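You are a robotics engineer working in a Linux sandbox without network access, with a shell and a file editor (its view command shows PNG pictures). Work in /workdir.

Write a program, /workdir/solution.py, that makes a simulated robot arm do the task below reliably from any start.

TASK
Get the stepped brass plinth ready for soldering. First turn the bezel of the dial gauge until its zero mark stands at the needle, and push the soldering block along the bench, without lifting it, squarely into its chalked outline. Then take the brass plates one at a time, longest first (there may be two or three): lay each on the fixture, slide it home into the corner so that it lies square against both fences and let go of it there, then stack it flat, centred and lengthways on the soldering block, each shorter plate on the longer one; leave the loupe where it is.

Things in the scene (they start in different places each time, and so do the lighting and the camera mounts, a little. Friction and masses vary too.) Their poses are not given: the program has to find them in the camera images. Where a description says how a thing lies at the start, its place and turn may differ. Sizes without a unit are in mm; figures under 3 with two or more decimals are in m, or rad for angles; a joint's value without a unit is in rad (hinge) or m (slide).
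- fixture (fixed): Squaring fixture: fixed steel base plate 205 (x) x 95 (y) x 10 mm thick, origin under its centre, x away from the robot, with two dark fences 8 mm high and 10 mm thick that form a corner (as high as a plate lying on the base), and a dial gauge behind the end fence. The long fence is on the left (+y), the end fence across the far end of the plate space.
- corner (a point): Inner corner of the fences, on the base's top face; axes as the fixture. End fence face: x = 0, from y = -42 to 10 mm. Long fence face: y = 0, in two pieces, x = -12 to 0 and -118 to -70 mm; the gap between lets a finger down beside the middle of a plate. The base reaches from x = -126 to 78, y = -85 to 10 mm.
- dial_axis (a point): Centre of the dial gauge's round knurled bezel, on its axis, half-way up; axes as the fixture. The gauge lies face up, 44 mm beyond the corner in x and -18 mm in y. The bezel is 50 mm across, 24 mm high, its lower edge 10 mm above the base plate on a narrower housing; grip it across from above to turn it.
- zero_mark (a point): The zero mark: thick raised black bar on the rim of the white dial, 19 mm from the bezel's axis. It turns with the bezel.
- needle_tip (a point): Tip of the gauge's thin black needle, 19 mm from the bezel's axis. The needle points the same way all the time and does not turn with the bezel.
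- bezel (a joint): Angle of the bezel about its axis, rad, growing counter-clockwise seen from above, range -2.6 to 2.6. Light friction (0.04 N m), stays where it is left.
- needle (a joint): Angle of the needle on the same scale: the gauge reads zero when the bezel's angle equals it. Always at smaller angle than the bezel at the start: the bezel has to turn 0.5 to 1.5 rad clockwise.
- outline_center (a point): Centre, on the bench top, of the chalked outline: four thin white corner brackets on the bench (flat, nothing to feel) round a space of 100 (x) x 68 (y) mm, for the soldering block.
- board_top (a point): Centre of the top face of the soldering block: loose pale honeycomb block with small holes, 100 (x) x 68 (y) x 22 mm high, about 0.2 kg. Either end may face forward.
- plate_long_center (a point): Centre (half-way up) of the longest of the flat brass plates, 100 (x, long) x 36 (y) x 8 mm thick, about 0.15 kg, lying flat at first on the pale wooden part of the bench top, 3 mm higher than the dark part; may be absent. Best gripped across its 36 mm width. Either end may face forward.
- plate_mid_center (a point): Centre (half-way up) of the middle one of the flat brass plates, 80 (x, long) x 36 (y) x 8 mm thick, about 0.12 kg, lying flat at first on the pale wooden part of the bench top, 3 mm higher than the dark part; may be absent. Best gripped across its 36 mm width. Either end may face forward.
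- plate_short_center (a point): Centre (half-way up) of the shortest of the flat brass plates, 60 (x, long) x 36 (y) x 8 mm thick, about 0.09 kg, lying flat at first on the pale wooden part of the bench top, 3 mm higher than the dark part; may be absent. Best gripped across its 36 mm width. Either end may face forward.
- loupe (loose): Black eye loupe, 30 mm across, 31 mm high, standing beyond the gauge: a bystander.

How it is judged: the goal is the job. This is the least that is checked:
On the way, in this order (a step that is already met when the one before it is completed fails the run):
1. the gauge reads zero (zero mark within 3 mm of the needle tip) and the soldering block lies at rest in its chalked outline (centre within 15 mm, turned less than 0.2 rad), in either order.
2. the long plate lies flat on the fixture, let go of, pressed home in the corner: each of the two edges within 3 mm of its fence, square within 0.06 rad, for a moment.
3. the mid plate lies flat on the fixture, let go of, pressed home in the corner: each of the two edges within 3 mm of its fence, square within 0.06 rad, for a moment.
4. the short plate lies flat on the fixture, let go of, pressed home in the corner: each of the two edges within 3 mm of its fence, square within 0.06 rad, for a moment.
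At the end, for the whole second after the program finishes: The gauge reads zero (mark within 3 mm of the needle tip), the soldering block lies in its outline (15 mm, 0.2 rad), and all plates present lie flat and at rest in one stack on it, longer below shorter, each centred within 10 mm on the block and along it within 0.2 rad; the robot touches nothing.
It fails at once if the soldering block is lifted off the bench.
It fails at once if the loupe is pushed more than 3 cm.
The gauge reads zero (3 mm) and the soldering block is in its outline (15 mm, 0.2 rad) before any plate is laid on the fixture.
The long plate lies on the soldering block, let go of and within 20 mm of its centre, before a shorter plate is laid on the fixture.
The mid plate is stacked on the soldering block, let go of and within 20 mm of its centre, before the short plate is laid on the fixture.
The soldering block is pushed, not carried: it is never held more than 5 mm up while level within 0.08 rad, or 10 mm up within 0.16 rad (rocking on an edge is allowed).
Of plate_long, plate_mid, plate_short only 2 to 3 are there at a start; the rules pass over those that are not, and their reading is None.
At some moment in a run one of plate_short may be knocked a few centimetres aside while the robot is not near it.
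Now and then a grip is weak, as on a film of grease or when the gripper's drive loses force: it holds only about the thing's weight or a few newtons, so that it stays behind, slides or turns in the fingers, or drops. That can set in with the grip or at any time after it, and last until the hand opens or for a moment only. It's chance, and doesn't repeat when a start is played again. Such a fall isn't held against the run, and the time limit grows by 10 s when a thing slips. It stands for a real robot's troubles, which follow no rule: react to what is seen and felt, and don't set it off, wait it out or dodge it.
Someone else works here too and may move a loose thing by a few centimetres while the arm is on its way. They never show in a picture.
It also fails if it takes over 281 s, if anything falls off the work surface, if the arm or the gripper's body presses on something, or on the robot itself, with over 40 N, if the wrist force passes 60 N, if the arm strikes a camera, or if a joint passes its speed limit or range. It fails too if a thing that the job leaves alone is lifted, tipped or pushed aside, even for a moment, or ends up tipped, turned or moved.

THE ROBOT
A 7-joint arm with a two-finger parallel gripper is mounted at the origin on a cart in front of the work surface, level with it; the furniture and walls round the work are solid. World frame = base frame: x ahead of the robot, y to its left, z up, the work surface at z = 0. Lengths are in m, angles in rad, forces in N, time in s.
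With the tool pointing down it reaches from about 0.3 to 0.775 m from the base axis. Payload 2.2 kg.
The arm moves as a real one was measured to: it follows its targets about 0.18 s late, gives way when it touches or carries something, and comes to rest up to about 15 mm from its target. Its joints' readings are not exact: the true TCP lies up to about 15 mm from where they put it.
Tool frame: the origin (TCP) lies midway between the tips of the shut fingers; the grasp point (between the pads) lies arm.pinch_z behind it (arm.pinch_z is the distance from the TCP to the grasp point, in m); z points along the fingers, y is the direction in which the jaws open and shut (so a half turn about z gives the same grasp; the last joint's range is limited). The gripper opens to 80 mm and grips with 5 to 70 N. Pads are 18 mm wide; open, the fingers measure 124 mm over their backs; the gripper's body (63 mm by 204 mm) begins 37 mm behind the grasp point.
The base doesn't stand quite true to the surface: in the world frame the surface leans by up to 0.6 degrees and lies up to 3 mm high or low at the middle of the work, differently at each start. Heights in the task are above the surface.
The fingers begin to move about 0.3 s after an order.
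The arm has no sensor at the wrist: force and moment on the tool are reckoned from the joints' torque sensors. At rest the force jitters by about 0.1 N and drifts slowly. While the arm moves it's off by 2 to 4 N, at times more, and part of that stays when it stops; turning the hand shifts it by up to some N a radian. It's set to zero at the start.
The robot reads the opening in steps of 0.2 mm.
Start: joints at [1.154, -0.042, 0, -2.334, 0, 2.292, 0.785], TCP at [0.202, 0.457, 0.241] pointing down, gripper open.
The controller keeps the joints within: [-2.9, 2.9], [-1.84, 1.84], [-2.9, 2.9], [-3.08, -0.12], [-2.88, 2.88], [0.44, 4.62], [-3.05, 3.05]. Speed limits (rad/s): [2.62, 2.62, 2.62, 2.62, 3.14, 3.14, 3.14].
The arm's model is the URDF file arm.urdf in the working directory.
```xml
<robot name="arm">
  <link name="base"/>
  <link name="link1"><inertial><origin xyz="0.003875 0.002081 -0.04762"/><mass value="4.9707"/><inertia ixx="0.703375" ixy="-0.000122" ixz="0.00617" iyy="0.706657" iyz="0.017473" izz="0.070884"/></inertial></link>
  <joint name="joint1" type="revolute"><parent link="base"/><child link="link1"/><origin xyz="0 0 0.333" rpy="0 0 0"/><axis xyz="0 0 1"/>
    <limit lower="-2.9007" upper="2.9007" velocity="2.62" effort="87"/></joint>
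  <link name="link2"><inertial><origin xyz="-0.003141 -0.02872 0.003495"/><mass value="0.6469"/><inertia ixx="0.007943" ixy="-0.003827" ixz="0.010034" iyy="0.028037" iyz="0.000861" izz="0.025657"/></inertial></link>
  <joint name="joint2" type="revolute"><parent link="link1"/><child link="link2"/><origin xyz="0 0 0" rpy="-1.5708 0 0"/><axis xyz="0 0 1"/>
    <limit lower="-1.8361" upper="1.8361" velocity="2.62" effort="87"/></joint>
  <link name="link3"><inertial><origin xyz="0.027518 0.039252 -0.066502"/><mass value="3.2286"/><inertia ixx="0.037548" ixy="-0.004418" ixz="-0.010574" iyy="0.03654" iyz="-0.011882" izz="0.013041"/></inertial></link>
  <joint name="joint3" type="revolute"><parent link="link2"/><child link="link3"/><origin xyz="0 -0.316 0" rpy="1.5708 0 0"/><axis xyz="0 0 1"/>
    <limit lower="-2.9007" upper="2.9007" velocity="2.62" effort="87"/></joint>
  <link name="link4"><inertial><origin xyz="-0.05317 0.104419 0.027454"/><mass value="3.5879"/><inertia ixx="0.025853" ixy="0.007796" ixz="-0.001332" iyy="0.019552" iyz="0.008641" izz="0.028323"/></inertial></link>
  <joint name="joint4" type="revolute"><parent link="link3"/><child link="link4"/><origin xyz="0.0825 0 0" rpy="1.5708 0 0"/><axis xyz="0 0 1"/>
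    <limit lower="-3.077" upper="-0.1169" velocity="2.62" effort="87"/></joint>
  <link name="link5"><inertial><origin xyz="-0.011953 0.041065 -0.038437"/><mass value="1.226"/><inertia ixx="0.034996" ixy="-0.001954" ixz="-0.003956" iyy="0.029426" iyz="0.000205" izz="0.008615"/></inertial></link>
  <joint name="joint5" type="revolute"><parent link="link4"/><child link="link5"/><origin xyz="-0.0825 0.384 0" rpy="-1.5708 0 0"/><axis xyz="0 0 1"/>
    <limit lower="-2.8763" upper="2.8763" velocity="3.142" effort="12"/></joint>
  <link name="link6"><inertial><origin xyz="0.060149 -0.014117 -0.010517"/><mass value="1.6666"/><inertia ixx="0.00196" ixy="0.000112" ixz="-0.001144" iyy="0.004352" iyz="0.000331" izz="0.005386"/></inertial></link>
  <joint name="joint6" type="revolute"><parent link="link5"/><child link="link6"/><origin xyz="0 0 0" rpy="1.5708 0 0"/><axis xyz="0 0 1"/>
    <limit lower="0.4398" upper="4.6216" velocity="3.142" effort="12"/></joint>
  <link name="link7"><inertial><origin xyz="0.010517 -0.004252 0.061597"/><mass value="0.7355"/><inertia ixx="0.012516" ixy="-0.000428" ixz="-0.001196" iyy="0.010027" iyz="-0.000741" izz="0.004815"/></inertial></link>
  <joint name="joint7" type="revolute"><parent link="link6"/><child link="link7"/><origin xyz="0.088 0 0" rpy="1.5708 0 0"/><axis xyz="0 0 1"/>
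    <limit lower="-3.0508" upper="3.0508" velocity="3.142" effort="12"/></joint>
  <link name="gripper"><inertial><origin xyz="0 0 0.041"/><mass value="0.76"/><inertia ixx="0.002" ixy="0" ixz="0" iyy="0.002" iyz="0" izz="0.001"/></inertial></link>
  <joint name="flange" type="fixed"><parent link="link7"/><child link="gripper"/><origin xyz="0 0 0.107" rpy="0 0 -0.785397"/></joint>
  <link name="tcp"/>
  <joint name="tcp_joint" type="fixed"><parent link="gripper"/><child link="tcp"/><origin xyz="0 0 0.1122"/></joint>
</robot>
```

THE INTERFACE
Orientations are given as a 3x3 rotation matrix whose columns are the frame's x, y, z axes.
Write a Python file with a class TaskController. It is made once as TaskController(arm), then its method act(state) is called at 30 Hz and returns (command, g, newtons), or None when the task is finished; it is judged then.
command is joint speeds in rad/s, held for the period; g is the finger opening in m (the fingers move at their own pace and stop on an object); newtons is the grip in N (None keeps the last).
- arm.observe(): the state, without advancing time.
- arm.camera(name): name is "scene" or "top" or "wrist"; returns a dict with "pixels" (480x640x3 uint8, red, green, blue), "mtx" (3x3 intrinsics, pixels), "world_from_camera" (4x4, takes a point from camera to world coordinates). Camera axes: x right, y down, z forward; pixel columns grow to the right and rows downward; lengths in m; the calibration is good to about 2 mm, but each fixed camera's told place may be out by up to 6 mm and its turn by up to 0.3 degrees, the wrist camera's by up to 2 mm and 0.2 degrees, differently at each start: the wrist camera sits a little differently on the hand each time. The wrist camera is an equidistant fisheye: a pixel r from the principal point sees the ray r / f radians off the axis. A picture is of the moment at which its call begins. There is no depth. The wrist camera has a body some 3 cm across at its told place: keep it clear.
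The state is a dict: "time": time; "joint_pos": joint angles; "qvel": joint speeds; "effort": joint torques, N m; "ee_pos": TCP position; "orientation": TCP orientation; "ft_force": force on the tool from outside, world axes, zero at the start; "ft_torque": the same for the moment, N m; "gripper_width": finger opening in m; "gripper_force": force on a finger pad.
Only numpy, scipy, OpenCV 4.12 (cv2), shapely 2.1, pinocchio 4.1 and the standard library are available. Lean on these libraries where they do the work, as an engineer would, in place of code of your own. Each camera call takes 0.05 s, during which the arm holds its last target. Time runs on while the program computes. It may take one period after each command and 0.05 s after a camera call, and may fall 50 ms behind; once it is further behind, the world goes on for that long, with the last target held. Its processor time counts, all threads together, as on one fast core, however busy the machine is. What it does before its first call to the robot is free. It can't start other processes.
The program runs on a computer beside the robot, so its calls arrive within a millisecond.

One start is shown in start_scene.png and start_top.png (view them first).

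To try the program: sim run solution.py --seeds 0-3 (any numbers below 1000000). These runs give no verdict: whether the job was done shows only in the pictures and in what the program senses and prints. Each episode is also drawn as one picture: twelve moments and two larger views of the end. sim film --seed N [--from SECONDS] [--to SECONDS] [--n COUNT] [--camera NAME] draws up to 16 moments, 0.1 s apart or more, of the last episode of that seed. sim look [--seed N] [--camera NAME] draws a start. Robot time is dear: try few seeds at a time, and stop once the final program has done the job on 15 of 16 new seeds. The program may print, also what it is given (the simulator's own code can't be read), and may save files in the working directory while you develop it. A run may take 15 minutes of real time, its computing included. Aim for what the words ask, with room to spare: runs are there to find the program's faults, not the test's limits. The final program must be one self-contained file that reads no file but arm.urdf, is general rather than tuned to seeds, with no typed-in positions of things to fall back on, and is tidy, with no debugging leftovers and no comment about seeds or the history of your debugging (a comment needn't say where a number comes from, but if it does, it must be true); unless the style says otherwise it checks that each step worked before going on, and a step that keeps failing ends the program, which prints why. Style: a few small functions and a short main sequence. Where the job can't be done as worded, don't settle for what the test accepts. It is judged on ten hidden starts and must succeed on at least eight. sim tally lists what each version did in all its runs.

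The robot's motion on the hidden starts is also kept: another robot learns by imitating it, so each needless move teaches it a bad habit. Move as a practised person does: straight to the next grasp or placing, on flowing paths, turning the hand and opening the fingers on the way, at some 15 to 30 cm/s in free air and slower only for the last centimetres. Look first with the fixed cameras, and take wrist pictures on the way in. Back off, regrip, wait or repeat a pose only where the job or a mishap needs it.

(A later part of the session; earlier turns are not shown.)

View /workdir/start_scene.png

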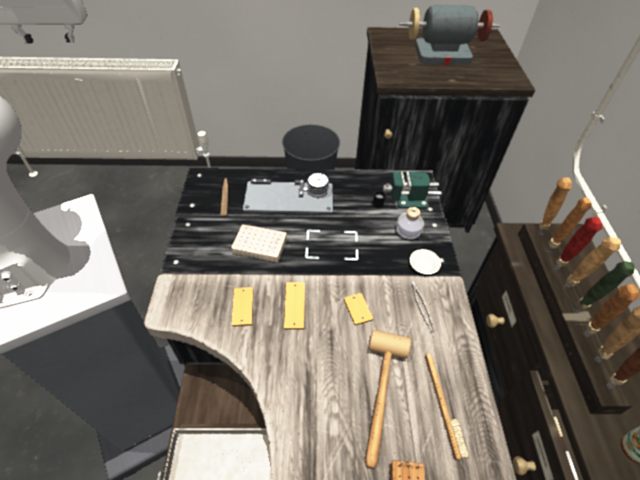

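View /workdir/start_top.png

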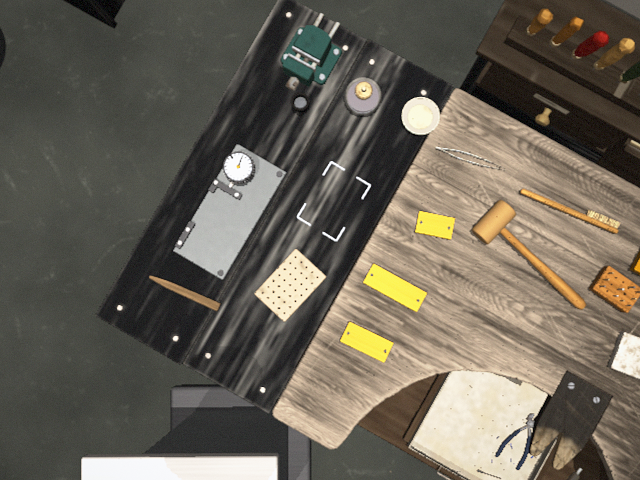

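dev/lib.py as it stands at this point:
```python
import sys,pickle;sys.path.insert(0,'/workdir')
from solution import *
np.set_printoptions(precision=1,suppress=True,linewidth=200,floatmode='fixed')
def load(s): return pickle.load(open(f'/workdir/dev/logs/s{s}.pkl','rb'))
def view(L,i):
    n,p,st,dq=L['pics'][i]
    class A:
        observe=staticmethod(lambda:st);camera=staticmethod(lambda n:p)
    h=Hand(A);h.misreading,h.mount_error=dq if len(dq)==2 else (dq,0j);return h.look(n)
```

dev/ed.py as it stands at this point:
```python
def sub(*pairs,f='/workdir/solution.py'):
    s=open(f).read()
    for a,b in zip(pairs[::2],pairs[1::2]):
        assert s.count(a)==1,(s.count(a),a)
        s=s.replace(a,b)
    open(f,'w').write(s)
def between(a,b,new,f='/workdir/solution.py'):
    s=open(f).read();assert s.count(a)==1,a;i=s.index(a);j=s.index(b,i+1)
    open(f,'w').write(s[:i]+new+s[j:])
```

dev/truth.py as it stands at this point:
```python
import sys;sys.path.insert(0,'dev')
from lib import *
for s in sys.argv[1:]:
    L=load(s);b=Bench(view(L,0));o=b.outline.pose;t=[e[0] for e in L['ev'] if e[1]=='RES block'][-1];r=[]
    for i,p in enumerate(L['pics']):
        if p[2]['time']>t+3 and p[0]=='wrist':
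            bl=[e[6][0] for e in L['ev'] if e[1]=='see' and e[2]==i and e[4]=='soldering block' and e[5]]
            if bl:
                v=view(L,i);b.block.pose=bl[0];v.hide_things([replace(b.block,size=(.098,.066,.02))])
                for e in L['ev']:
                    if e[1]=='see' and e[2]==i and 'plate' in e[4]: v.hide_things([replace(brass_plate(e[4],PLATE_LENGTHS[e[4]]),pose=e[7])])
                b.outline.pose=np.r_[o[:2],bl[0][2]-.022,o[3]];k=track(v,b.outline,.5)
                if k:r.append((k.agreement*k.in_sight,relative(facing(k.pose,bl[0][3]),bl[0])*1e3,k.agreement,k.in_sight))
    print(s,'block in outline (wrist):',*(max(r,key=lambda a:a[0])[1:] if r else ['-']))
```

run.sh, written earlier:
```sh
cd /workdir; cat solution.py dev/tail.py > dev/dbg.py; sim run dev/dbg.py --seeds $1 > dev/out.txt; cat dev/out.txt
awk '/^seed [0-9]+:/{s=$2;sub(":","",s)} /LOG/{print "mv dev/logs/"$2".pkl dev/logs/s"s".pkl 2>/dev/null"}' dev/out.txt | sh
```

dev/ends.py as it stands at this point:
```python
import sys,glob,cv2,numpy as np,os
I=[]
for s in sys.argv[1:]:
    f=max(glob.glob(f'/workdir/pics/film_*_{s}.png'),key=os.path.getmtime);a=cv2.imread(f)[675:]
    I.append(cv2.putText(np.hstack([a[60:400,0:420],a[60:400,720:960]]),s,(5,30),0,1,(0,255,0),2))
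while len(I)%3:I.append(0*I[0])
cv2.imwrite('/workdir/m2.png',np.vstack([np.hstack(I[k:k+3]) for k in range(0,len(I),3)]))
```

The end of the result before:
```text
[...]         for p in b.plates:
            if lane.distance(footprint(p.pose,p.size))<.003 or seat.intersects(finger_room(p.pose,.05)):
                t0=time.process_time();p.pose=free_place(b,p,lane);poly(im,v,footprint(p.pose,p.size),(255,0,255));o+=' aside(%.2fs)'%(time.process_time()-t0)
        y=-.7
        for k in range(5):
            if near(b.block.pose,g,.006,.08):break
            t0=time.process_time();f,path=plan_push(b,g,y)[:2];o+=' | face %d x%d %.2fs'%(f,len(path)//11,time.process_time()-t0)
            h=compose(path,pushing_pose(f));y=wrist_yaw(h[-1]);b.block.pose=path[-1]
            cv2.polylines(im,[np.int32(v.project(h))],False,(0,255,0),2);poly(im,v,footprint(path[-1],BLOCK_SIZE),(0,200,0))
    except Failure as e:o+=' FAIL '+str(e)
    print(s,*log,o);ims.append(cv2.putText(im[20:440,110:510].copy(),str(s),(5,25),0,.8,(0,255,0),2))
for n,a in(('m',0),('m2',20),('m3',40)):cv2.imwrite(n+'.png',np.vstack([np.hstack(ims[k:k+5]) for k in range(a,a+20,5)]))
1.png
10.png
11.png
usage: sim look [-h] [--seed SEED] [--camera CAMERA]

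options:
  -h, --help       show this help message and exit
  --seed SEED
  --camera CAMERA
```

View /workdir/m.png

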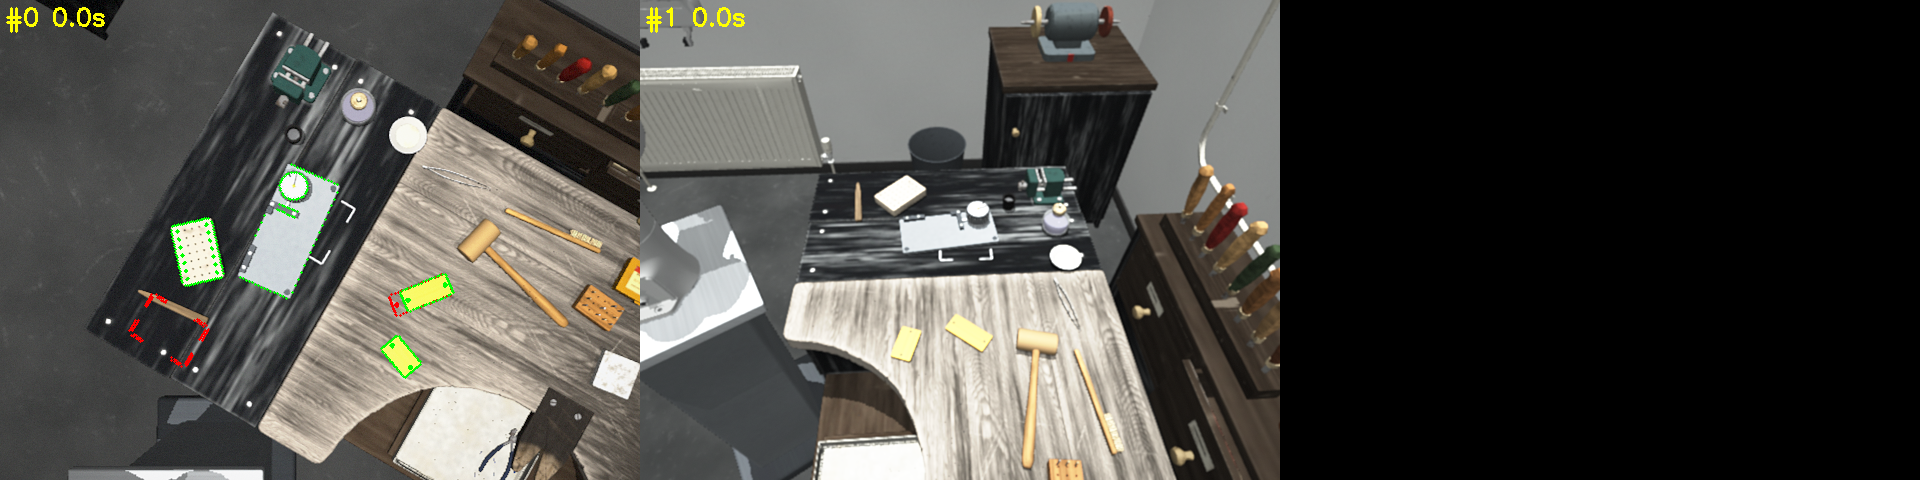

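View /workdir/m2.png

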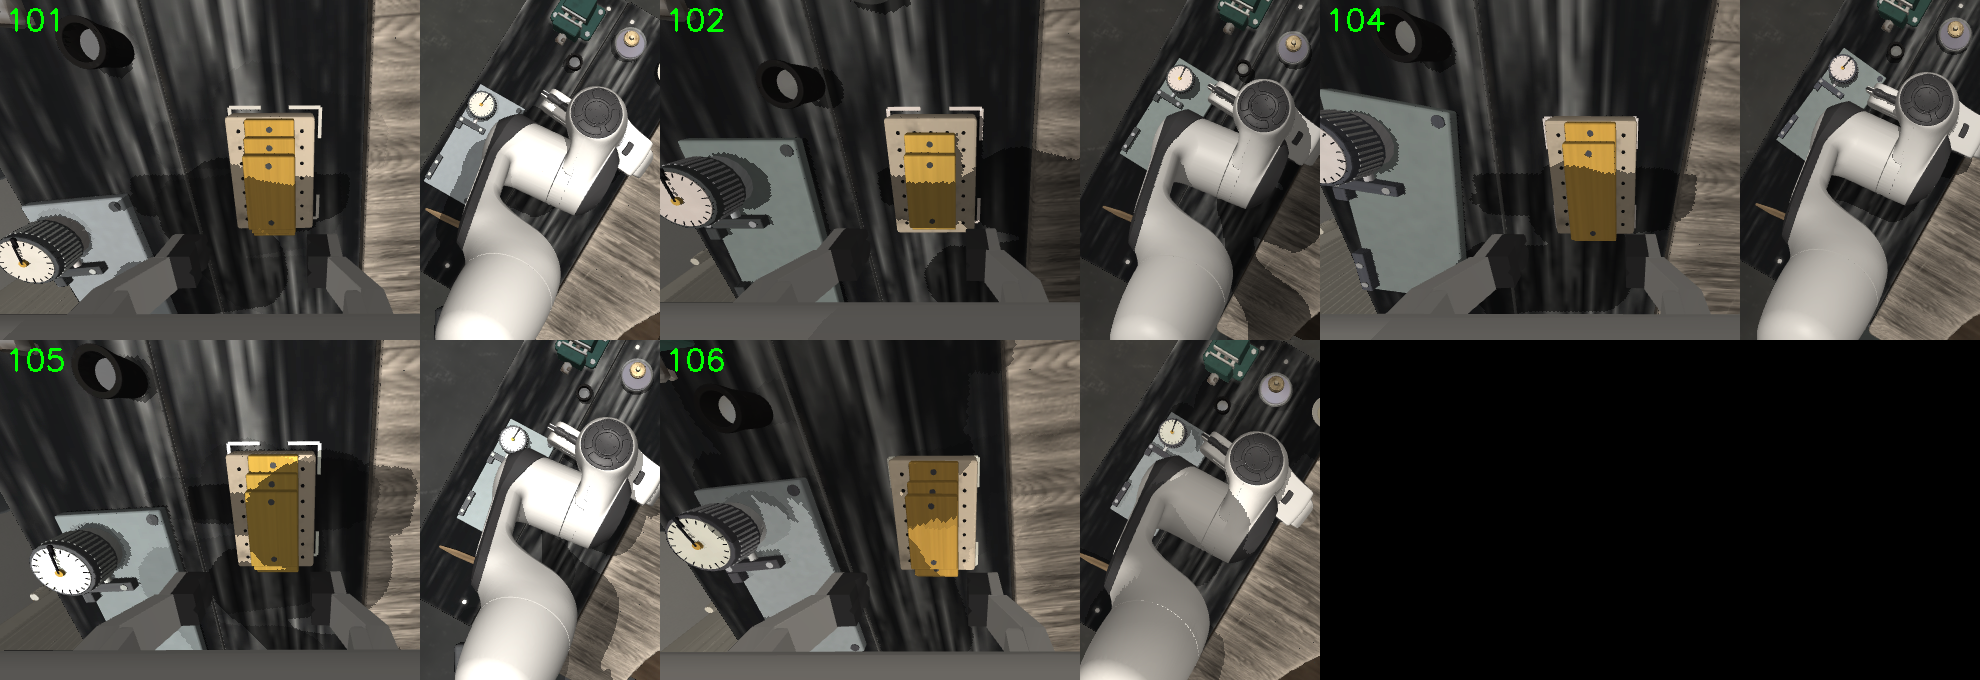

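```bash
cd /workdir; cat > dev/short.py <<'E'

_TC3=TaskController
class TaskController(_TC3):
    def act(s,st):
        if st['time']>9: s.commands=iter(())
        return super().act(st)
E
sh dev/run.sh 105 dev/short.py; python3 dev/show.py 105 ev; python3 dev/show.py 105 p 2 3 4
cat > dev/tmid.py <<'E'
from lib import *
L,P=pickle.load(open('/workdir/dev/p1.pkl','rb'));F=pickle.load(open('/workdir/dev/F.pkl','rb'));R=[]
for s in range(1,71):
    im=cv2.imread(f'/workdir/dev/top/{s}.png');K=P['top'][0]['mtx'].copy();K[0,0]*=F[s]
    v=View(dict(P['top'][0],pixels=im[...,::-1].copy(),mtx=K),np.eye(4),False);b=Bench(v)
    m=v.eye - v.axes[:, 2] * v.eye[2] / v.axes[2, 2];R.append(np.r_[b.outline.pose[:2]-m[:2],(b.outline.pose-b.block.pose)[:2]]*1e3)
print(np.min(R,0),np.max(R,0))
E
python3 dev/tmid.py
```

View /workdir/m.png

View /workdir/pics/film_33_106.png

```text
seed 105: ran (10.41 s, 0.62 s of it while the program computed)
  peaks (forces smoothed over 0.04 s; joint_speed as a share of its limit): {'wrist_N': 6.17, 'joint_speed': 0.43}; upsets: ['solder_board was moved 29 mm at 3.2 s']
  printed:
    6.5 s: lost sight of the dial
    LOG fe022f3b
seed 105 drawn, picture: /workdir/pics/film_35_105.png
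1 run
== seed 105
0.00   #0 T fixture         ok  [ 562.7  -66.6   10.0 -528.7] d None slope [0.0 0.0] 0.95 1.00 n4
0.00   #0 T soldering block ok  [ 453.5 -149.5   22.0 -433.4] d None slope [0.0 0.0] 1.00 1.00 n4
0.00   #0 T long plate      ok  [  409.3  -406.5    11.0 -1074.1] d None slope [0.0 0.0] 1.00 1.00 n4
0.00   #0 T mid plate       ok  [ 338.7 -306.8   11.0  412.0] d None slope [0.0 0.0] 1.00 1.00 n4
0.00   #0 T short plate     ok  [ 443.0 -286.3   11.0  382.2] d None slope [0.0 0.0] 1.00 1.00 n4
0.00   #0 T outline         ok  [ 573.6 -244.2    0.0 -582.3] d None slope [0.0 0.0] 1.00 1.00 n4
0.00   #0 T loupe or its like ok  [ 759.4 -182.2   31.0    0.0] d None slope [0.0 0.0] 0.94 1.00 n1
0.00   #0 T loupe or its like ok  [ 712.0 -211.8   31.0    0.0] d [-47.5 -29.6   0.0   0.0] slope [0.0 0.0] 1.00 1.00 n1
0.00   #0 T loupe or its like NO  [350.3   4.7  31.0  -0.0] d [-361.7  216.5    0.0   -0.0] slope [0.0 0.0] 0.34 1.00 n1
3.64   #1 W fixture         ok  [ 566.4  -85.5   18.6 -509.1] d [  3.7 -18.9   8.6  19.7] slope [ 14.6 -16.5] 0.94 1.00 n3
3.64 >> zero_gauge
4.22   #2 W dial            ok  [ 631.0  -82.8   43.8 -528.7] d [ 0.1  1.0 -0.2 -0.0] slope [-0.5  0.2] 1.00 1.00 n2
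4.22 gauge 2 0.908
6.54   #3 W dial            NO  [ 636.7  -78.7   44.9 -528.7] d [ 5.7  4.1  1.1 -0.0] slope [ 0.0 -0.0] 0.29 0.44 n2
6.54 !! lost sight of the dial
6.54 RES mount 0j
7.06 >> zero_gauge
7.06   #4 W dial            ok  [ 628.3  -79.6   44.0 -528.7] d [-2.7  3.2  0.2  0.0] slope [0.0 0.3] 1.00 0.41 n2
7.06 gauge 4 -0.009
8.97 RES mount 0j
[   5.8  -23.5   -0.0 -179.2] [ 67.7  34.8 154.0   5.8]
```

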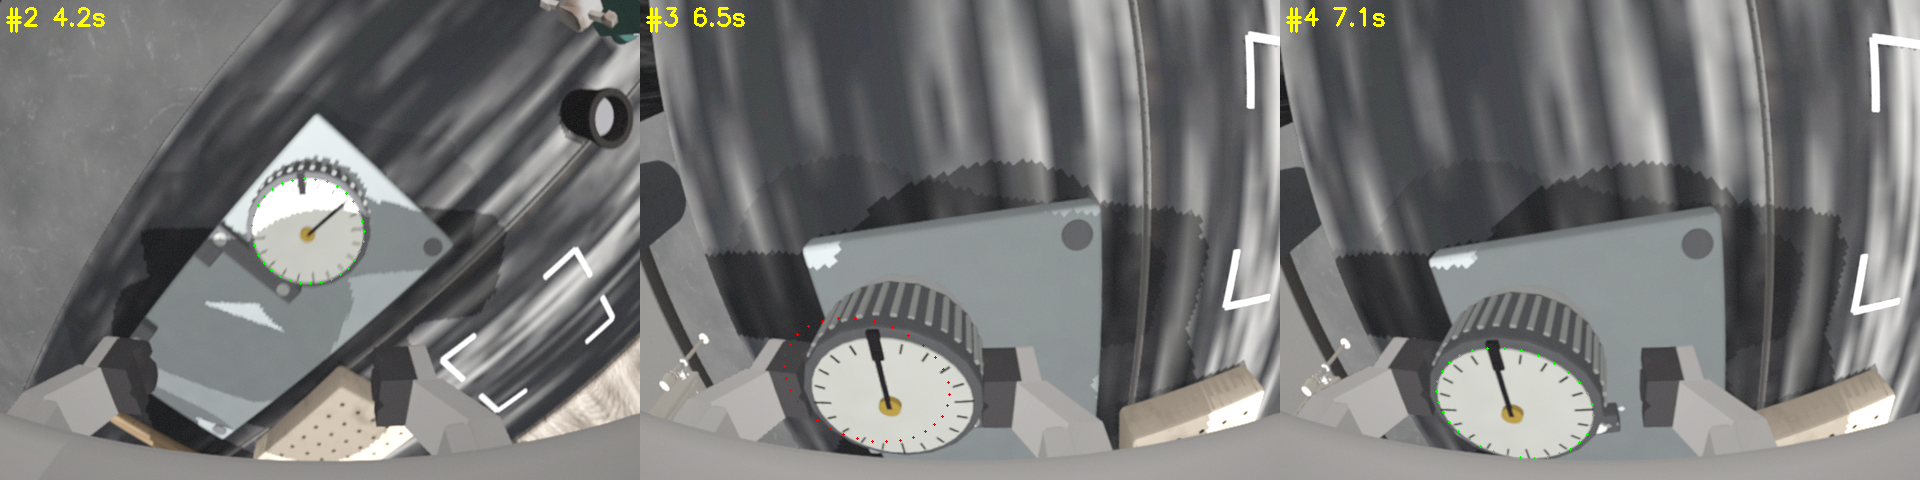

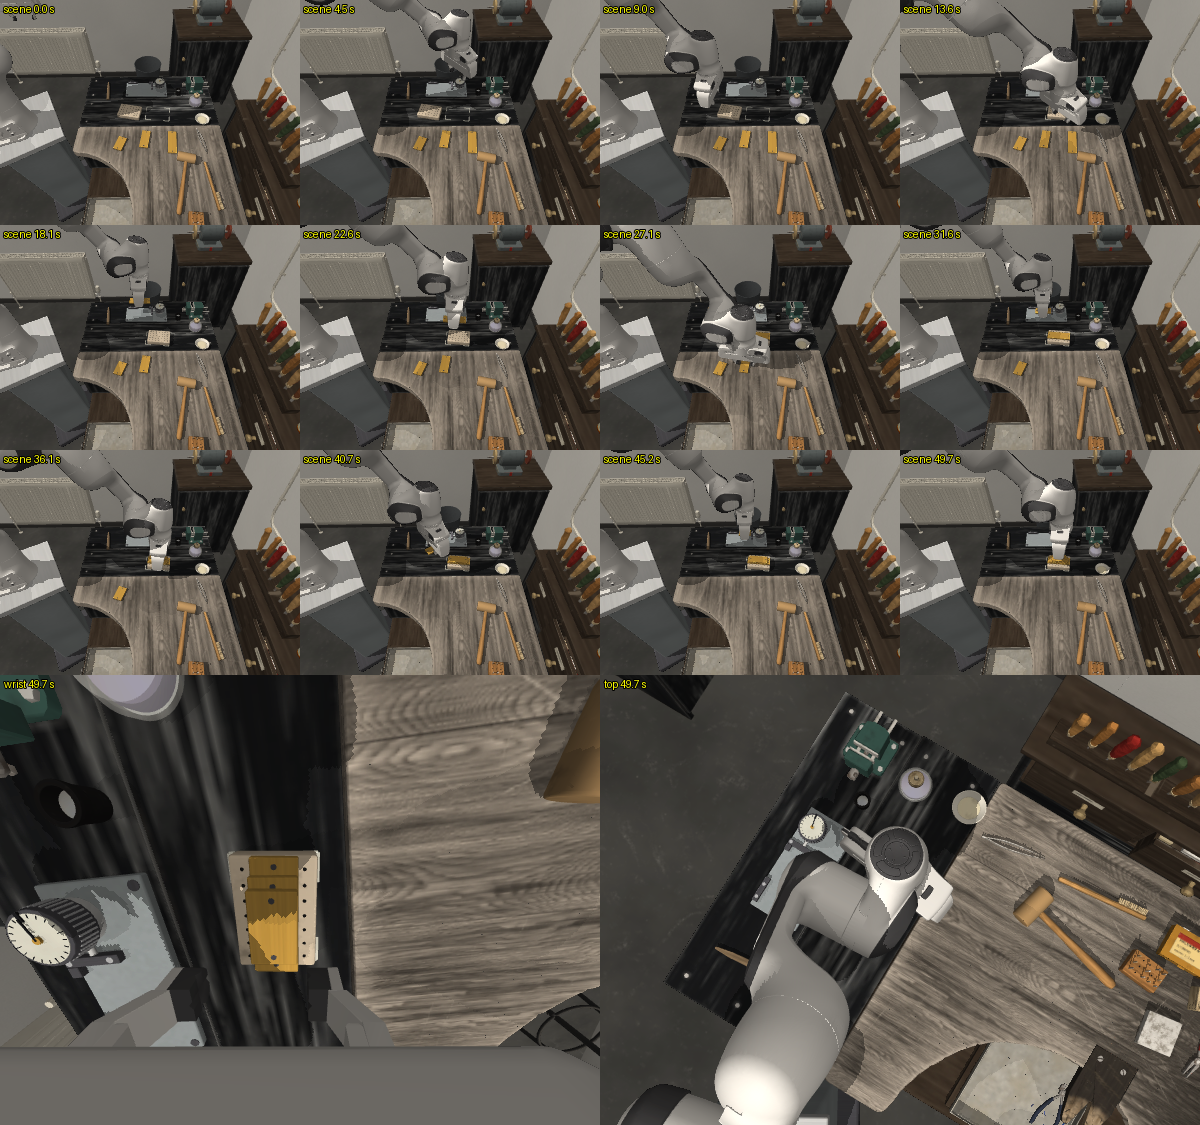

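```bash
cd /workdir/dev; cat > td.py <<'E'
from lib import *
L=load(105);v=view(L,3);e=[e for e in L['ev'] if e[1]=='see' and e[2]==3][0]
for n in (32,64,100):
  d=Thing('dial',(.05,.05,.024),circle(DIAL_RADIUS,n),pose=e[7])
  g=search(v,d,d.pose,.02,[0])[0];print(n,(g-d.pose)*1e3,[((fit(v,d,x).pose-d.pose)*1e3,fit(v,d,x)[2:]) for x in (d.pose,g,d.pose+[-.002,.002,0,0],d.pose+[-.002,-.002,0,0])])
a=np.nan_to_num(v.pixels,nan=255)*np.where(np.isnan(v.pixels),[1,0,1],1);b=np.nan_to_num(v.read(grid(d.pose,.04,.04/239.5)))[:480,:480]
cv2.imwrite('/workdir/m.png',np.uint8(np.hstack([a,b]))[...,::-1])
E
cd ..; python3 dev/td.py
```

View /workdir/m.png

```text
32 [ 17.0 -19.0   0.0   0.0] [(array([ 5.7,  4.1,  1.1, -0.0]), (np.float64(0.2857142857142857), np.float64(0.4375))), (array([ 16.4, -17.3,  -1.7,   0.0]), (np.float64(0.17857142857142858), np.float64(0.875))), (array([-2.9,  2.7,  0.5, -0.0]), (np.float64(0.9090909090909091), np.float64(0.34375))), (array([-3.0,  2.8,  0.4, -0.0]), (np.float64(0.9090909090909091), np.float64(0.34375)))]
64 [-2.0  3.0  0.0  0.0] [(array([ 3.6,  3.6, -1.0,  0.0]), (np.float64(0.3333333333333333), np.float64(0.46875))), (array([-3.0,  2.8,  0.3,  0.0]), (np.float64(0.9047619047619048), np.float64(0.328125))), (array([-3.0,  2.8,  0.3, -0.0]), (np.float64(0.9047619047619048), np.float64(0.328125))), (array([-1.6, -6.4,  5.5,  0.0]), (np.float64(0.42857142857142855), np.float64(0.328125)))]
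100 [-3.0  3.0  0.0  0.0] [(array([4.4, 2.0, 0.5, 0.0]), (np.float64(0.3191489361702128), np.float64(0.47))), (array([-3.0,  2.8,  0.4, -0.0]), (np.float64(0.9393939393939394), np.float64(0.33))), (array([-3.0,  2.8,  0.4, -0.0]), (np.float64(0.9393939393939394), np.float64(0.33))), (array([-3.4, -0.7,  0.0, -0.0]), (np.float64(0.37142857142857144), np.float64(0.35)))]
```

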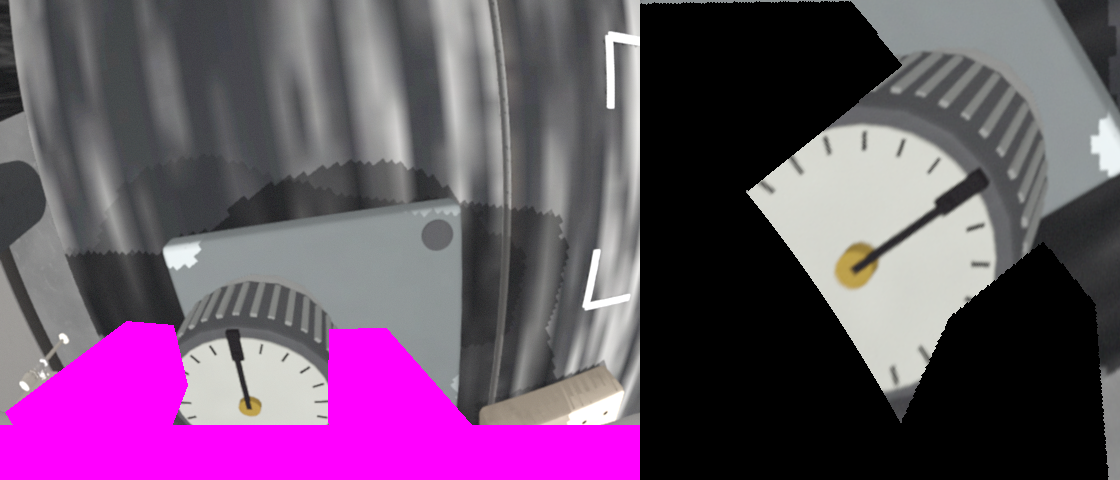

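```bash
cd /workdir/dev; cat > td.py <<'E'
from lib import *
import time
rng=np.random.default_rng(0);R={}
for s in (105,25,71,72,73,74,4,5,8,12,20,21,40,52,70):
    L=load(s)
    for e in L['ev']:
        if e[1]=='see' and e[4]=='dial':
            v=view(L,e[2]);d=Thing('dial',(.05,.05,.024),circle(DIAL_RADIUS,96))
            t=adopt(v,d,grid(e[7],.006,.002).reshape(-1,4),0,0).pose
            for k in range(12):
                p=t+rng.uniform(-1,1,4)*[.005,.005,.002,0]
                for n in (32,96):
                    for m in ('track','grid'):
                        d=Thing('dial',(.05,.05,.024),circle(DIAL_RADIUS,n),pose=p);t0=time.process_time()
                        r=track(v,d) if m=='track' else adopt(v,d,grid(p,.004,.004).reshape(-1,4),.65)
                        R.setdefault((n,m),[]).append((r is None,r is not None and np.hypot(*(r.pose-t)[:2])>.0015,time.process_time()-t0))
for k,r in R.items():print(k,len(r),'lost %d wrong %d'%tuple(np.sum(r,0)[:2]),'ms %.1f'%(1e3*np.mean(r,0)[2]))
E
cd ..; OMP_NUM_THREADS=1 python3 dev/td.py; grep -n "self.outline, self.block.pose\|circle(DIAL_RADIUS)\|track(view, dial)" solution.py
```

```text
(32, 'track') 552 lost 16 wrong 1 ms 4.3
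(32, 'grid') 552 lost 2 wrong 0 ms 10.1
(96, 'track') 552 lost 17 wrong 1 ms 5.7
(96, 'grid') 552 lost 5 wrong 0 ms 16.4
134:    return np.vstack([base[bare], DIAL + circle(DIAL_RADIUS), fence[:8], fence[16:24]])
261:    if not track(view, dial):
335:        survey(view, self.outline, self.block.pose, 0, 0.7, radius=0.19, needed=True)
336:        self.dial = Thing("dial", (0.05, 0.05, 0.024), circle(DIAL_RADIUS), pose=compose(self.fixture.pose, DIAL))
```

```bash
cd /workdir/dev; python3 - <<'E'
from ed import *
sub('    if not track(view, dial):','    if not adopt(view, dial, grid(dial.pose, 0.004, 0.004).reshape(-1, 4), 0.65) and not track(view, dial):',
'survey(view, self.outline, self.block.pose, 0, 0.7','survey(view, self.outline, middle, 0, 0.7')
E
python3 - <<'E'
from lib import *
try: b=Bench(view(load(103),0));print(b.outline.pose*1e3, footprint(b.outline.pose,BLOCK_SIZE).intersection(footprint(b.fixture.pose,FIXTURE_SIZE)).area/.0068);block_goal(b)
except Failure as f:print('103:',f)
E
cd ..; awk 'length>120' solution.py; OMP_NUM_THREADS=1 python3 dev/ts.py > dev/ts.txt; grep -c face dev/ts.txt; grep FAIL dev/ts.txt; python3 dev/tmid.py
```

```text
69
3 0.65s FAIL the fixture stands on the outline, so the block cannot go into it
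[   5.7  -23.5    0.0 -179.1] [ 67.7  34.8 154.0   5.8]
Error:   File arm.urdf does not exist
         at line 58 in /project/urdfdom/urdf_parser/src/model.cpp
Traceback (most recent call last):
  File "<stdin>", line 2, in <module>
  File "/workdir/dev/lib.py", line 9, in view
    h=Hand(A);h.misreading,h.mount_error=dq if len(dq)==2 else (dq,0j);return h.look(n)
  File "/workdir/solution.py", line 498, in __init__
    self.arm, self.model = arm, pin.buildModelFromUrdf("arm.urdf")
                                ~~~~~~~~~~~~~~~~~~~~~~^^^^^^^^^^^^
ValueError: The file arm.urdf does not contain a valid URDF model.
```

```bash
cd /workdir; PYTHONPATH=dev python3 - <<'E'
from lib import *
try: b=Bench(view(load(103),0));print(b.outline.pose*1e3, footprint(b.outline.pose,BLOCK_SIZE).intersection(footprint(b.fixture.pose,FIXTURE_SIZE)).area/.0068);block_goal(b)
except Failure as f:print('103:',f)
E
sim run solution.py --seeds 201-206; python3 dev/ends.py $(for s in 201 202 203 204 205 206; do ls pics/film_*_$s.png >/dev/null 2>&1 && echo $s; done)
```

View /workdir/m2.png

```text
seed 201: ran (45.48 s, 0.77 s of it while the program computed)
  peaks (forces smoothed over 0.04 s; joint_speed as a share of its limit): {'wrist_N': 13.09, 'joint_speed': 0.66}
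  printed:
    37.3 s: the short plate slipped out of the fingers
seed 202: ran (37.29 s, 0.78 s of it while the program computed)
  peaks (forces smoothed over 0.04 s; joint_speed as a share of its limit): {'wrist_N': 11.76, 'joint_speed': 0.64}
seed 203: ran (39.28 s, 0.85 s of it while the program computed)
  peaks (forces smoothed over 0.04 s; joint_speed as a share of its limit): {'wrist_N': 13.51, 'joint_speed': 0.48}; upsets: ['solder_board was moved 23 mm at 8.5 s']
  printed:
    9.4 s: the soldering block is not where it was
    23.9 s: lost sight of the soldering block
seed 204: ran (41.96 s, 0.74 s of it while the program computed)
  peaks (forces smoothed over 0.04 s; joint_speed as a share of its limit): {'wrist_N': 16.14, 'joint_speed': 0.47}
  printed:
    33.7 s: the short plate slipped out of the fingers
seed 205: ran (38.34 s, 0.69 s of it while the program computed)
  peaks (forces smoothed over 0.04 s; joint_speed as a share of its limit): {'wrist_N': 13.28, 'joint_speed': 0.62}; upsets: ['solder_board was moved 21 mm at 3.1 s']
seed 206: ran (47.81 s, 0.72 s of it while the program computed)
  peaks (forces smoothed over 0.04 s; joint_speed as a share of its limit): {'wrist_N': 12.83, 'joint_speed': 0.7}; upsets: ['solder_board was moved 22 mm at 4.3 s']
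seed 201 drawn, picture: /workdir/pics/film_41_201.png
seed 202 drawn, picture: /workdir/pics/film_41_202.png
seed 203 drawn, picture: /workdir/pics/film_41_203.png
seed 204 drawn, picture: /workdir/pics/film_41_204.png
seed 205 drawn, picture: /workdir/pics/film_41_205.png
seed 206 drawn, picture: /workdir/pics/film_41_206.png
6 run
Traceback (most recent call last):
  File "<stdin>", line 1, in <module>
  File "/workdir/dev/lib.py", line 2, in <module>
    from solution import *
  File "/workdir/solution.py", line 9, in <module>
    import cv2
ModuleNotFoundError: No module named 'cv2'
```

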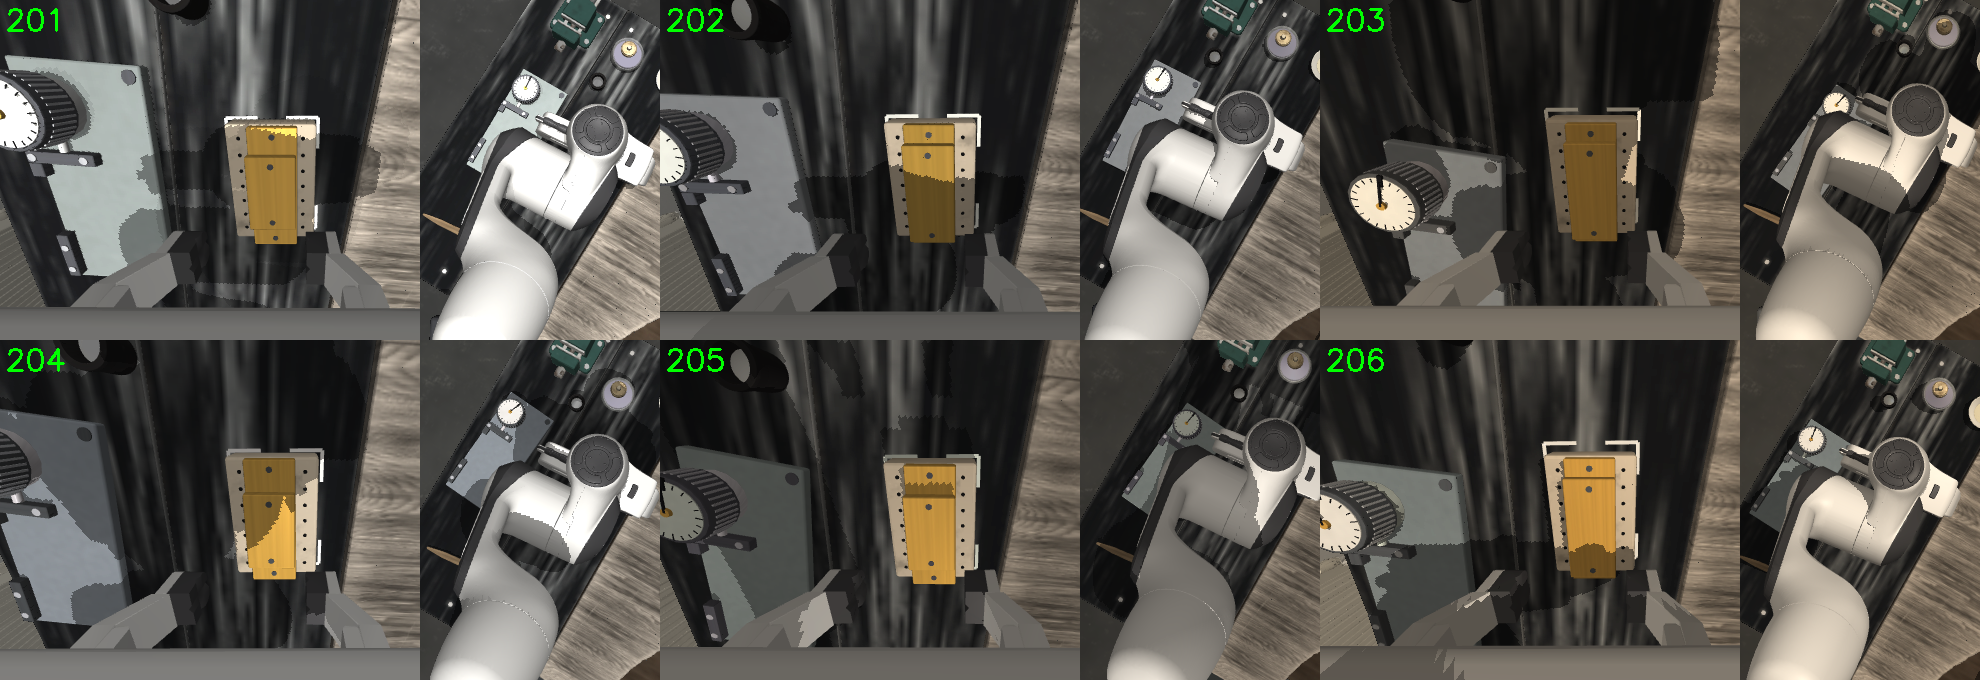

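```bash
cd /workdir; python3 - <<'E'
import sys;sys.path.insert(0,'dev')
from lib import *
try: b=Bench(view(load(103),0));print(b.outline.pose*1e3, footprint(b.outline.pose,BLOCK_SIZE).intersection(footprint(b.fixture.pose,FIXTURE_SIZE)).area/.0068);block_goal(b)
except Failure as f:print('103:',f)
E
cat > dev/firstlast.py <<'E'
import sys,glob,cv2,numpy as np,os
I=[]
for s in sys.argv[1:]:
    a=cv2.imread(max(glob.glob(f'/workdir/pics/film_*_{s}.png'),key=os.path.getmtime))
    I.append(cv2.putText(cv2.resize(np.hstack([a[50:200,60:240],a[500:650,960:1140]]),None,fx=1.8,fy=1.8,interpolation=cv2.INTER_CUBIC),s,(5,30),0,1,(0,255,0),2))
while len(I)%3:I.append(0*I[0])
cv2.imwrite('/workdir/m3.png',np.vstack([np.hstack(I[k:k+3]) for k in range(0,len(I),3)]))
E
python3 dev/firstlast.py 201 202 203 204 205 206; sim film --seed 201 --from 35.6 --to 38.6 --n 12 --camera wrist
```

View /workdir/m3.png

```text
[ 552.1 -238.8    0.0 -539.4] 0.5987252643697443
103: the fixture stands on the outline, so the block cannot go into it
picture: /workdir/pics/part_0_201.png
```

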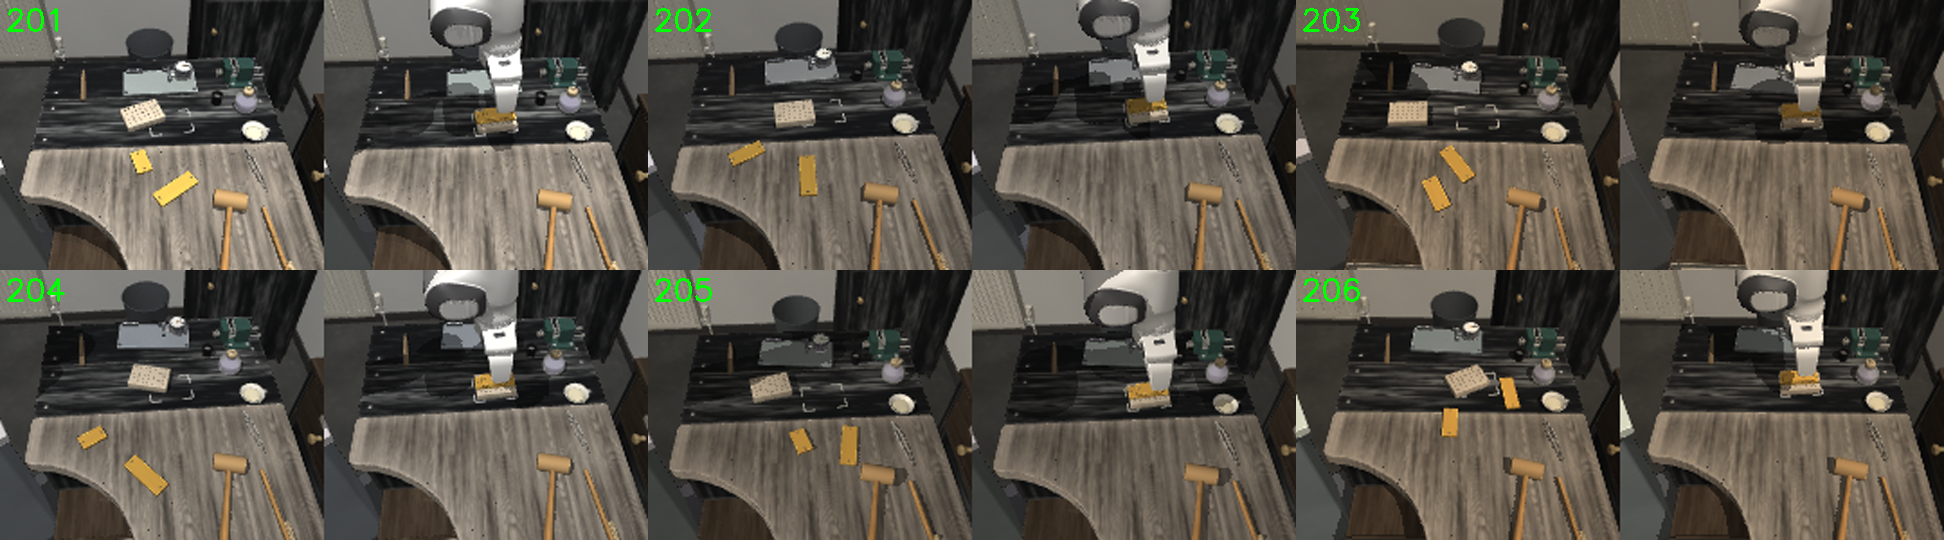

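View /workdir/pics/part_0_201.png

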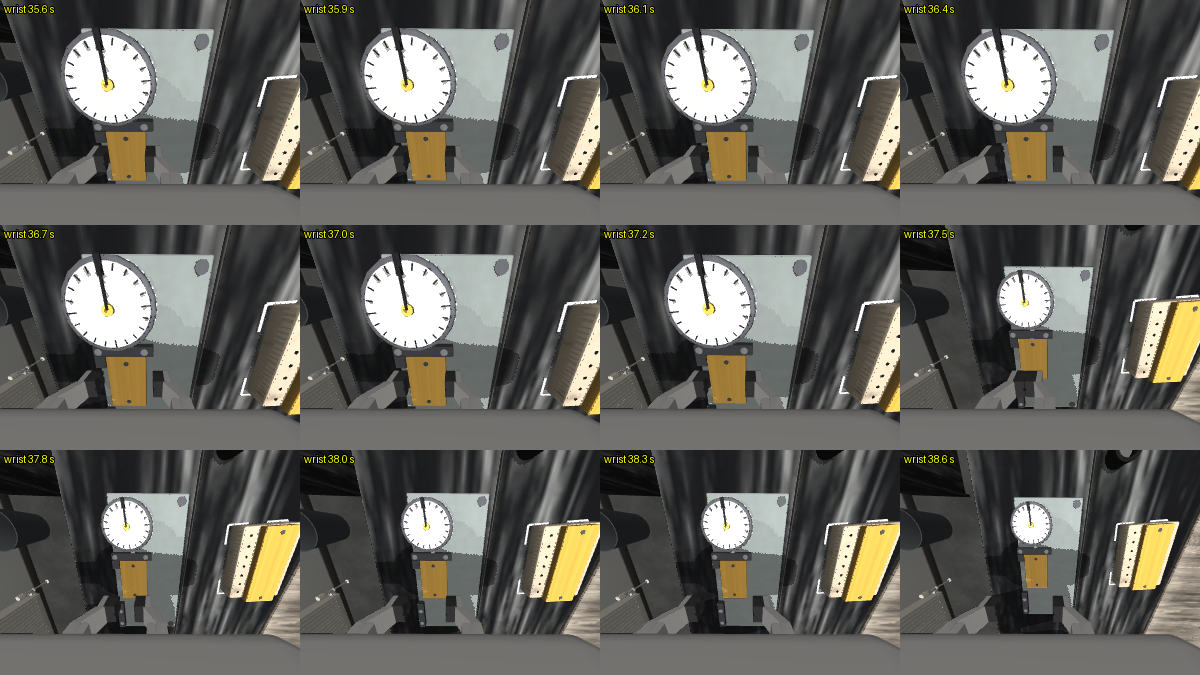

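```bash
cd /workdir; sh dev/run.sh 201,204; python3 dev/show.py 201,204 res | grep -v '  #'; python3 dev/show.py 201 t 36.0 37.8 2; python3 dev/truth.py 201 204 71 72 25
```

```text
seed 201: ran (42.08 s, 0.82 s of it while the program computed)
  peaks (forces smoothed over 0.04 s; joint_speed as a share of its limit): {'wrist_N': 13.68, 'joint_speed': 0.67}
  printed:
    LOG cb1981c7
seed 204: ran (52.04 s, 0.79 s of it while the program computed)
  peaks (forces smoothed over 0.04 s; joint_speed as a share of its limit): {'wrist_N': 15.97, 'joint_speed': 0.47}
  printed:
    24.9 s: the long plate does not lie centred on the block
    28.6 s: the long plate does not lie centred on the block
    32.3 s: the long plate does not lie centred on the block
    35.9 s: the long plate does not lie centred on the block
    39.6 s: the long plate does not lie centred on the block
    43.3 s: the long plate does not lie centred on the block
    46.9 s: the long plate does not lie centred on the block
    50.6 s: the long plate does not lie centred on the block
    Stopped: gave up after 8 attempts: the long plate does not lie centred on the block
    LOG fb44e299
seed 201 drawn, picture: /workdir/pics/film_43_201.png
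seed 204 drawn, picture: /workdir/pics/film_43_204.png
2 run
== seed 201
4.54 gauge 2 0.89
6.86 gauge 3 0.0
7.44 gauge 4 0.009
11.69 RES block [ -9.9  37.0  20.3 343.3]
16.06 RES block [ 0.4 -2.6 21.0 -2.4]
25.09 RES home [-0.7  0.9 -0.2 -3.8]
28.51 RES stack [-0.9 -0.0  8.1  1.6] 1.00 0.20
36.58 RES home [-0.2  1.3  0.5 -5.0]
39.92 RES stack [-0.5  0.6 16.8 -5.8] 1.00 0.19
== seed 204
4.51 gauge 2 1.126
7.03 gauge 3 0.009
7.61 gauge 4 0.0
11.86 RES block [-0.1  0.9 19.7  1.6]
20.69 RES home [-1.5  0.0 -0.6 -1.8]
24.94 !! the long plate does not lie centred on the block
24.94 RES stack [-0.4  0.8 -1.1 -3.0] 1.00 0.19
28.62 !! the long plate does not lie centred on the block
28.62 RES stack [-0.2  0.9 -4.1 -0.3] 1.00 0.19
32.27 !! the long plate does not lie centred on the block
32.27 RES stack [-0.0  0.8 -4.3  1.0] 1.00 0.19
35.92 !! the long plate does not lie centred on the block
35.92 RES stack [-0.1  1.0 -4.3 -0.9] 1.00 0.19
39.64 !! the long plate does not lie centred on the block
39.64 RES stack [-0.1  0.8 -4.1  1.7] 1.00 0.20
43.29 !! the long plate does not lie centred on the block
43.29 RES stack [-0.1  0.8 -4.2  1.5] 1.00 0.19
46.91 !! the long plate does not lie centred on the block
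46.91 RES stack [-0.1  1.0 -4.4 -0.4] 1.00 0.19
50.59 !! the long plate does not lie centred on the block
50.59 RES stack [-0.1  1.0 -4.3 -1.0] 1.00 0.19
36.04 [ 606.1  -93.3   13.5 -488.2] err [-1.8 -1.0 -0.3 -0.8] F [-4.5 -3.5  4.6] w 35.5 f 40.0 o 50
36.11 [ 606.0  -93.3   13.4 -488.2] err [-1.6 -0.9 -0.4 -0.8] F [-2.2 -2.7  5.0] w 35.5 f 40.0 o 50
36.17 [ 605.9  -93.3   13.5 -488.2] err [-1.0 -0.6 -0.3 -0.8] F [-0.3 -2.0  3.0] w 35.5 f 40.0 o 50
36.24 [ 606.0  -93.3   13.4 -488.2] err [-0.3 -0.3 -0.4 -0.8] F [ 1.5 -0.1  0.5] w 36.7 f 0.0 o 50
36.31 [ 606.2  -93.1   13.4 -488.0] err [-0.2 -0.1 -0.3 -0.6] F [ 1.6 -0.2  1.0] w 41.8 f 0.0 o 50
36.38 [ 606.2  -93.1   13.5 -488.1] err [-0.2 -0.1 -0.3 -0.6] F [ 1.7 -0.2  0.8] w 47.4 f 0.0 o 50
36.44 [ 606.2  -93.2   13.5 -488.1] err [-0.2 -0.1 -0.3 -0.6] F [ 1.6 -0.2  0.8] w 49.3 f 0.0 o 50
36.51 [ 606.2  -93.2   13.5 -488.1] err [-0.2 -0.1 -0.3 -0.6] F [ 1.6 -0.1  0.8] w 49.8 f 0.0 o 50
36.58 [ 606.2  -93.2   13.5 -488.1] err [-0.2 -0.1 -0.3 -0.6] F [ 1.6 -0.1  1.1] w 49.9 f 0.0 o 0
36.69 [ 606.2  -93.1   13.5 -488.1] err [-0.2 -0.1 -0.3 -0.6] F [ 1.4 -0.1  0.9] w 49.9 f 0.0 o 0
36.76 [ 606.2  -93.1   13.5 -488.1] err [-0.2 -0.1 -0.3 -0.6] F [1.4 0.1 0.9] w 49.9 f 0.0 o 0
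36.83 [ 606.2  -93.1   13.5 -488.0] err [-0.2 -0.1 -0.3 -0.6] F [1.3 0.1 1.1] w 49.9 f 0.0 o 0
36.89 [ 606.2  -93.2   13.5 -488.1] err [-0.2 -0.1 -0.3 -0.6] F [1.4 0.0 1.2] w 49.9 f 0.0 o 0
36.96 [ 606.2  -93.2   13.5 -488.1] err [-0.2 -0.1 -0.3 -0.6] F [1.4 0.1 1.1] w 48.8 f 0.0 o 0
37.02 [ 606.2  -93.1   13.5 -488.1] err [-0.2 -0.1 -0.3 -0.6] F [1.5 0.2 1.2] w 43.8 f 0.0 o 0
37.09 [ 606.2  -93.2   13.5 -488.1] err [-0.2 -0.1 -0.3 -0.6] F [1.4 0.2 1.0] w 37.5 f 0.0 o 0
37.16 [ 606.1  -93.3   13.4 -488.3] err [-0.2 -0.4 -0.4 -0.9] F [-0.8 -1.0  4.7] w 35.5 f 40.0 o 0
37.23 [ 606.1  -93.3   13.4 -488.3] err [-0.2 -0.3 -0.4 -0.9] F [-0.4 -0.8  3.2] w 35.5 f 40.0 o 0
37.29 [ 606.1  -93.3   13.7 -488.3] err [-0.1 -0.2 -0.5 -0.9] F [ 1.7  0.3 -0.1] w 35.5 f 40.0 o 0
37.36 [ 605.9  -93.3   15.4 -488.3] err [ 0.4  0.4 -0.9 -0.9] F [ 1.8  0.2 -0.6] w 35.5 f 40.0 o 0
37.42 [ 605.7  -93.3   19.9 -488.3] err [ 1.4  1.5 -1.3 -0.9] F [ 1.8 -0.4 -0.4] w 35.5 f 40.0 o 0
37.49 [ 605.3  -93.2   27.2 -488.4] err [ 1.0  1.4 -1.7 -0.9] F [ 1.1 -0.2 -0.4] w 35.5 f 40.0 o 0
37.56 [ 604.7  -93.1   36.9 -488.4] err [ 0.5  1.2 -1.8 -0.9] F [ 0.5  0.8 -1.8] w 35.5 f 40.0 o 0
37.62 [ 604.6  -93.6   48.2 -487.7] err [ 0.5  1.2 -1.5 -0.4] F [ 0.8  1.0 -0.4] w 35.5 f 40.0 o 0
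37.69 [ 604.4  -95.8   59.7 -485.9] err [ 1.0  1.3 -0.9  0.5] F [ 2.1  1.5 -0.6] w 35.5 f 40.0 o 0
37.76 [ 602.9 -100.2   69.8 -484.0] err [ 1.0  1.2 -0.5  0.5] F [1.9 2.7 0.4] w 35.5 f 40.0 o 0
201 block in outline (wrist): [ 1.7 -0.1 22.0 -9.9] 1.0 0.23958333333333334
204 block in outline (wrist): [  3.5   1.6  22.0 -29.7] 1.0 0.16666666666666666
71 block in outline (wrist): [-0.9  1.5 20.1 -8.0] 1.0 0.3958333333333333
72 block in outline (wrist): [-0.2  1.2 21.1 -2.3] 1.0 0.3229166666666667
25 block in outline (wrist): [ 1.9  1.9 22.0  2.7] 1.0 0.25
```

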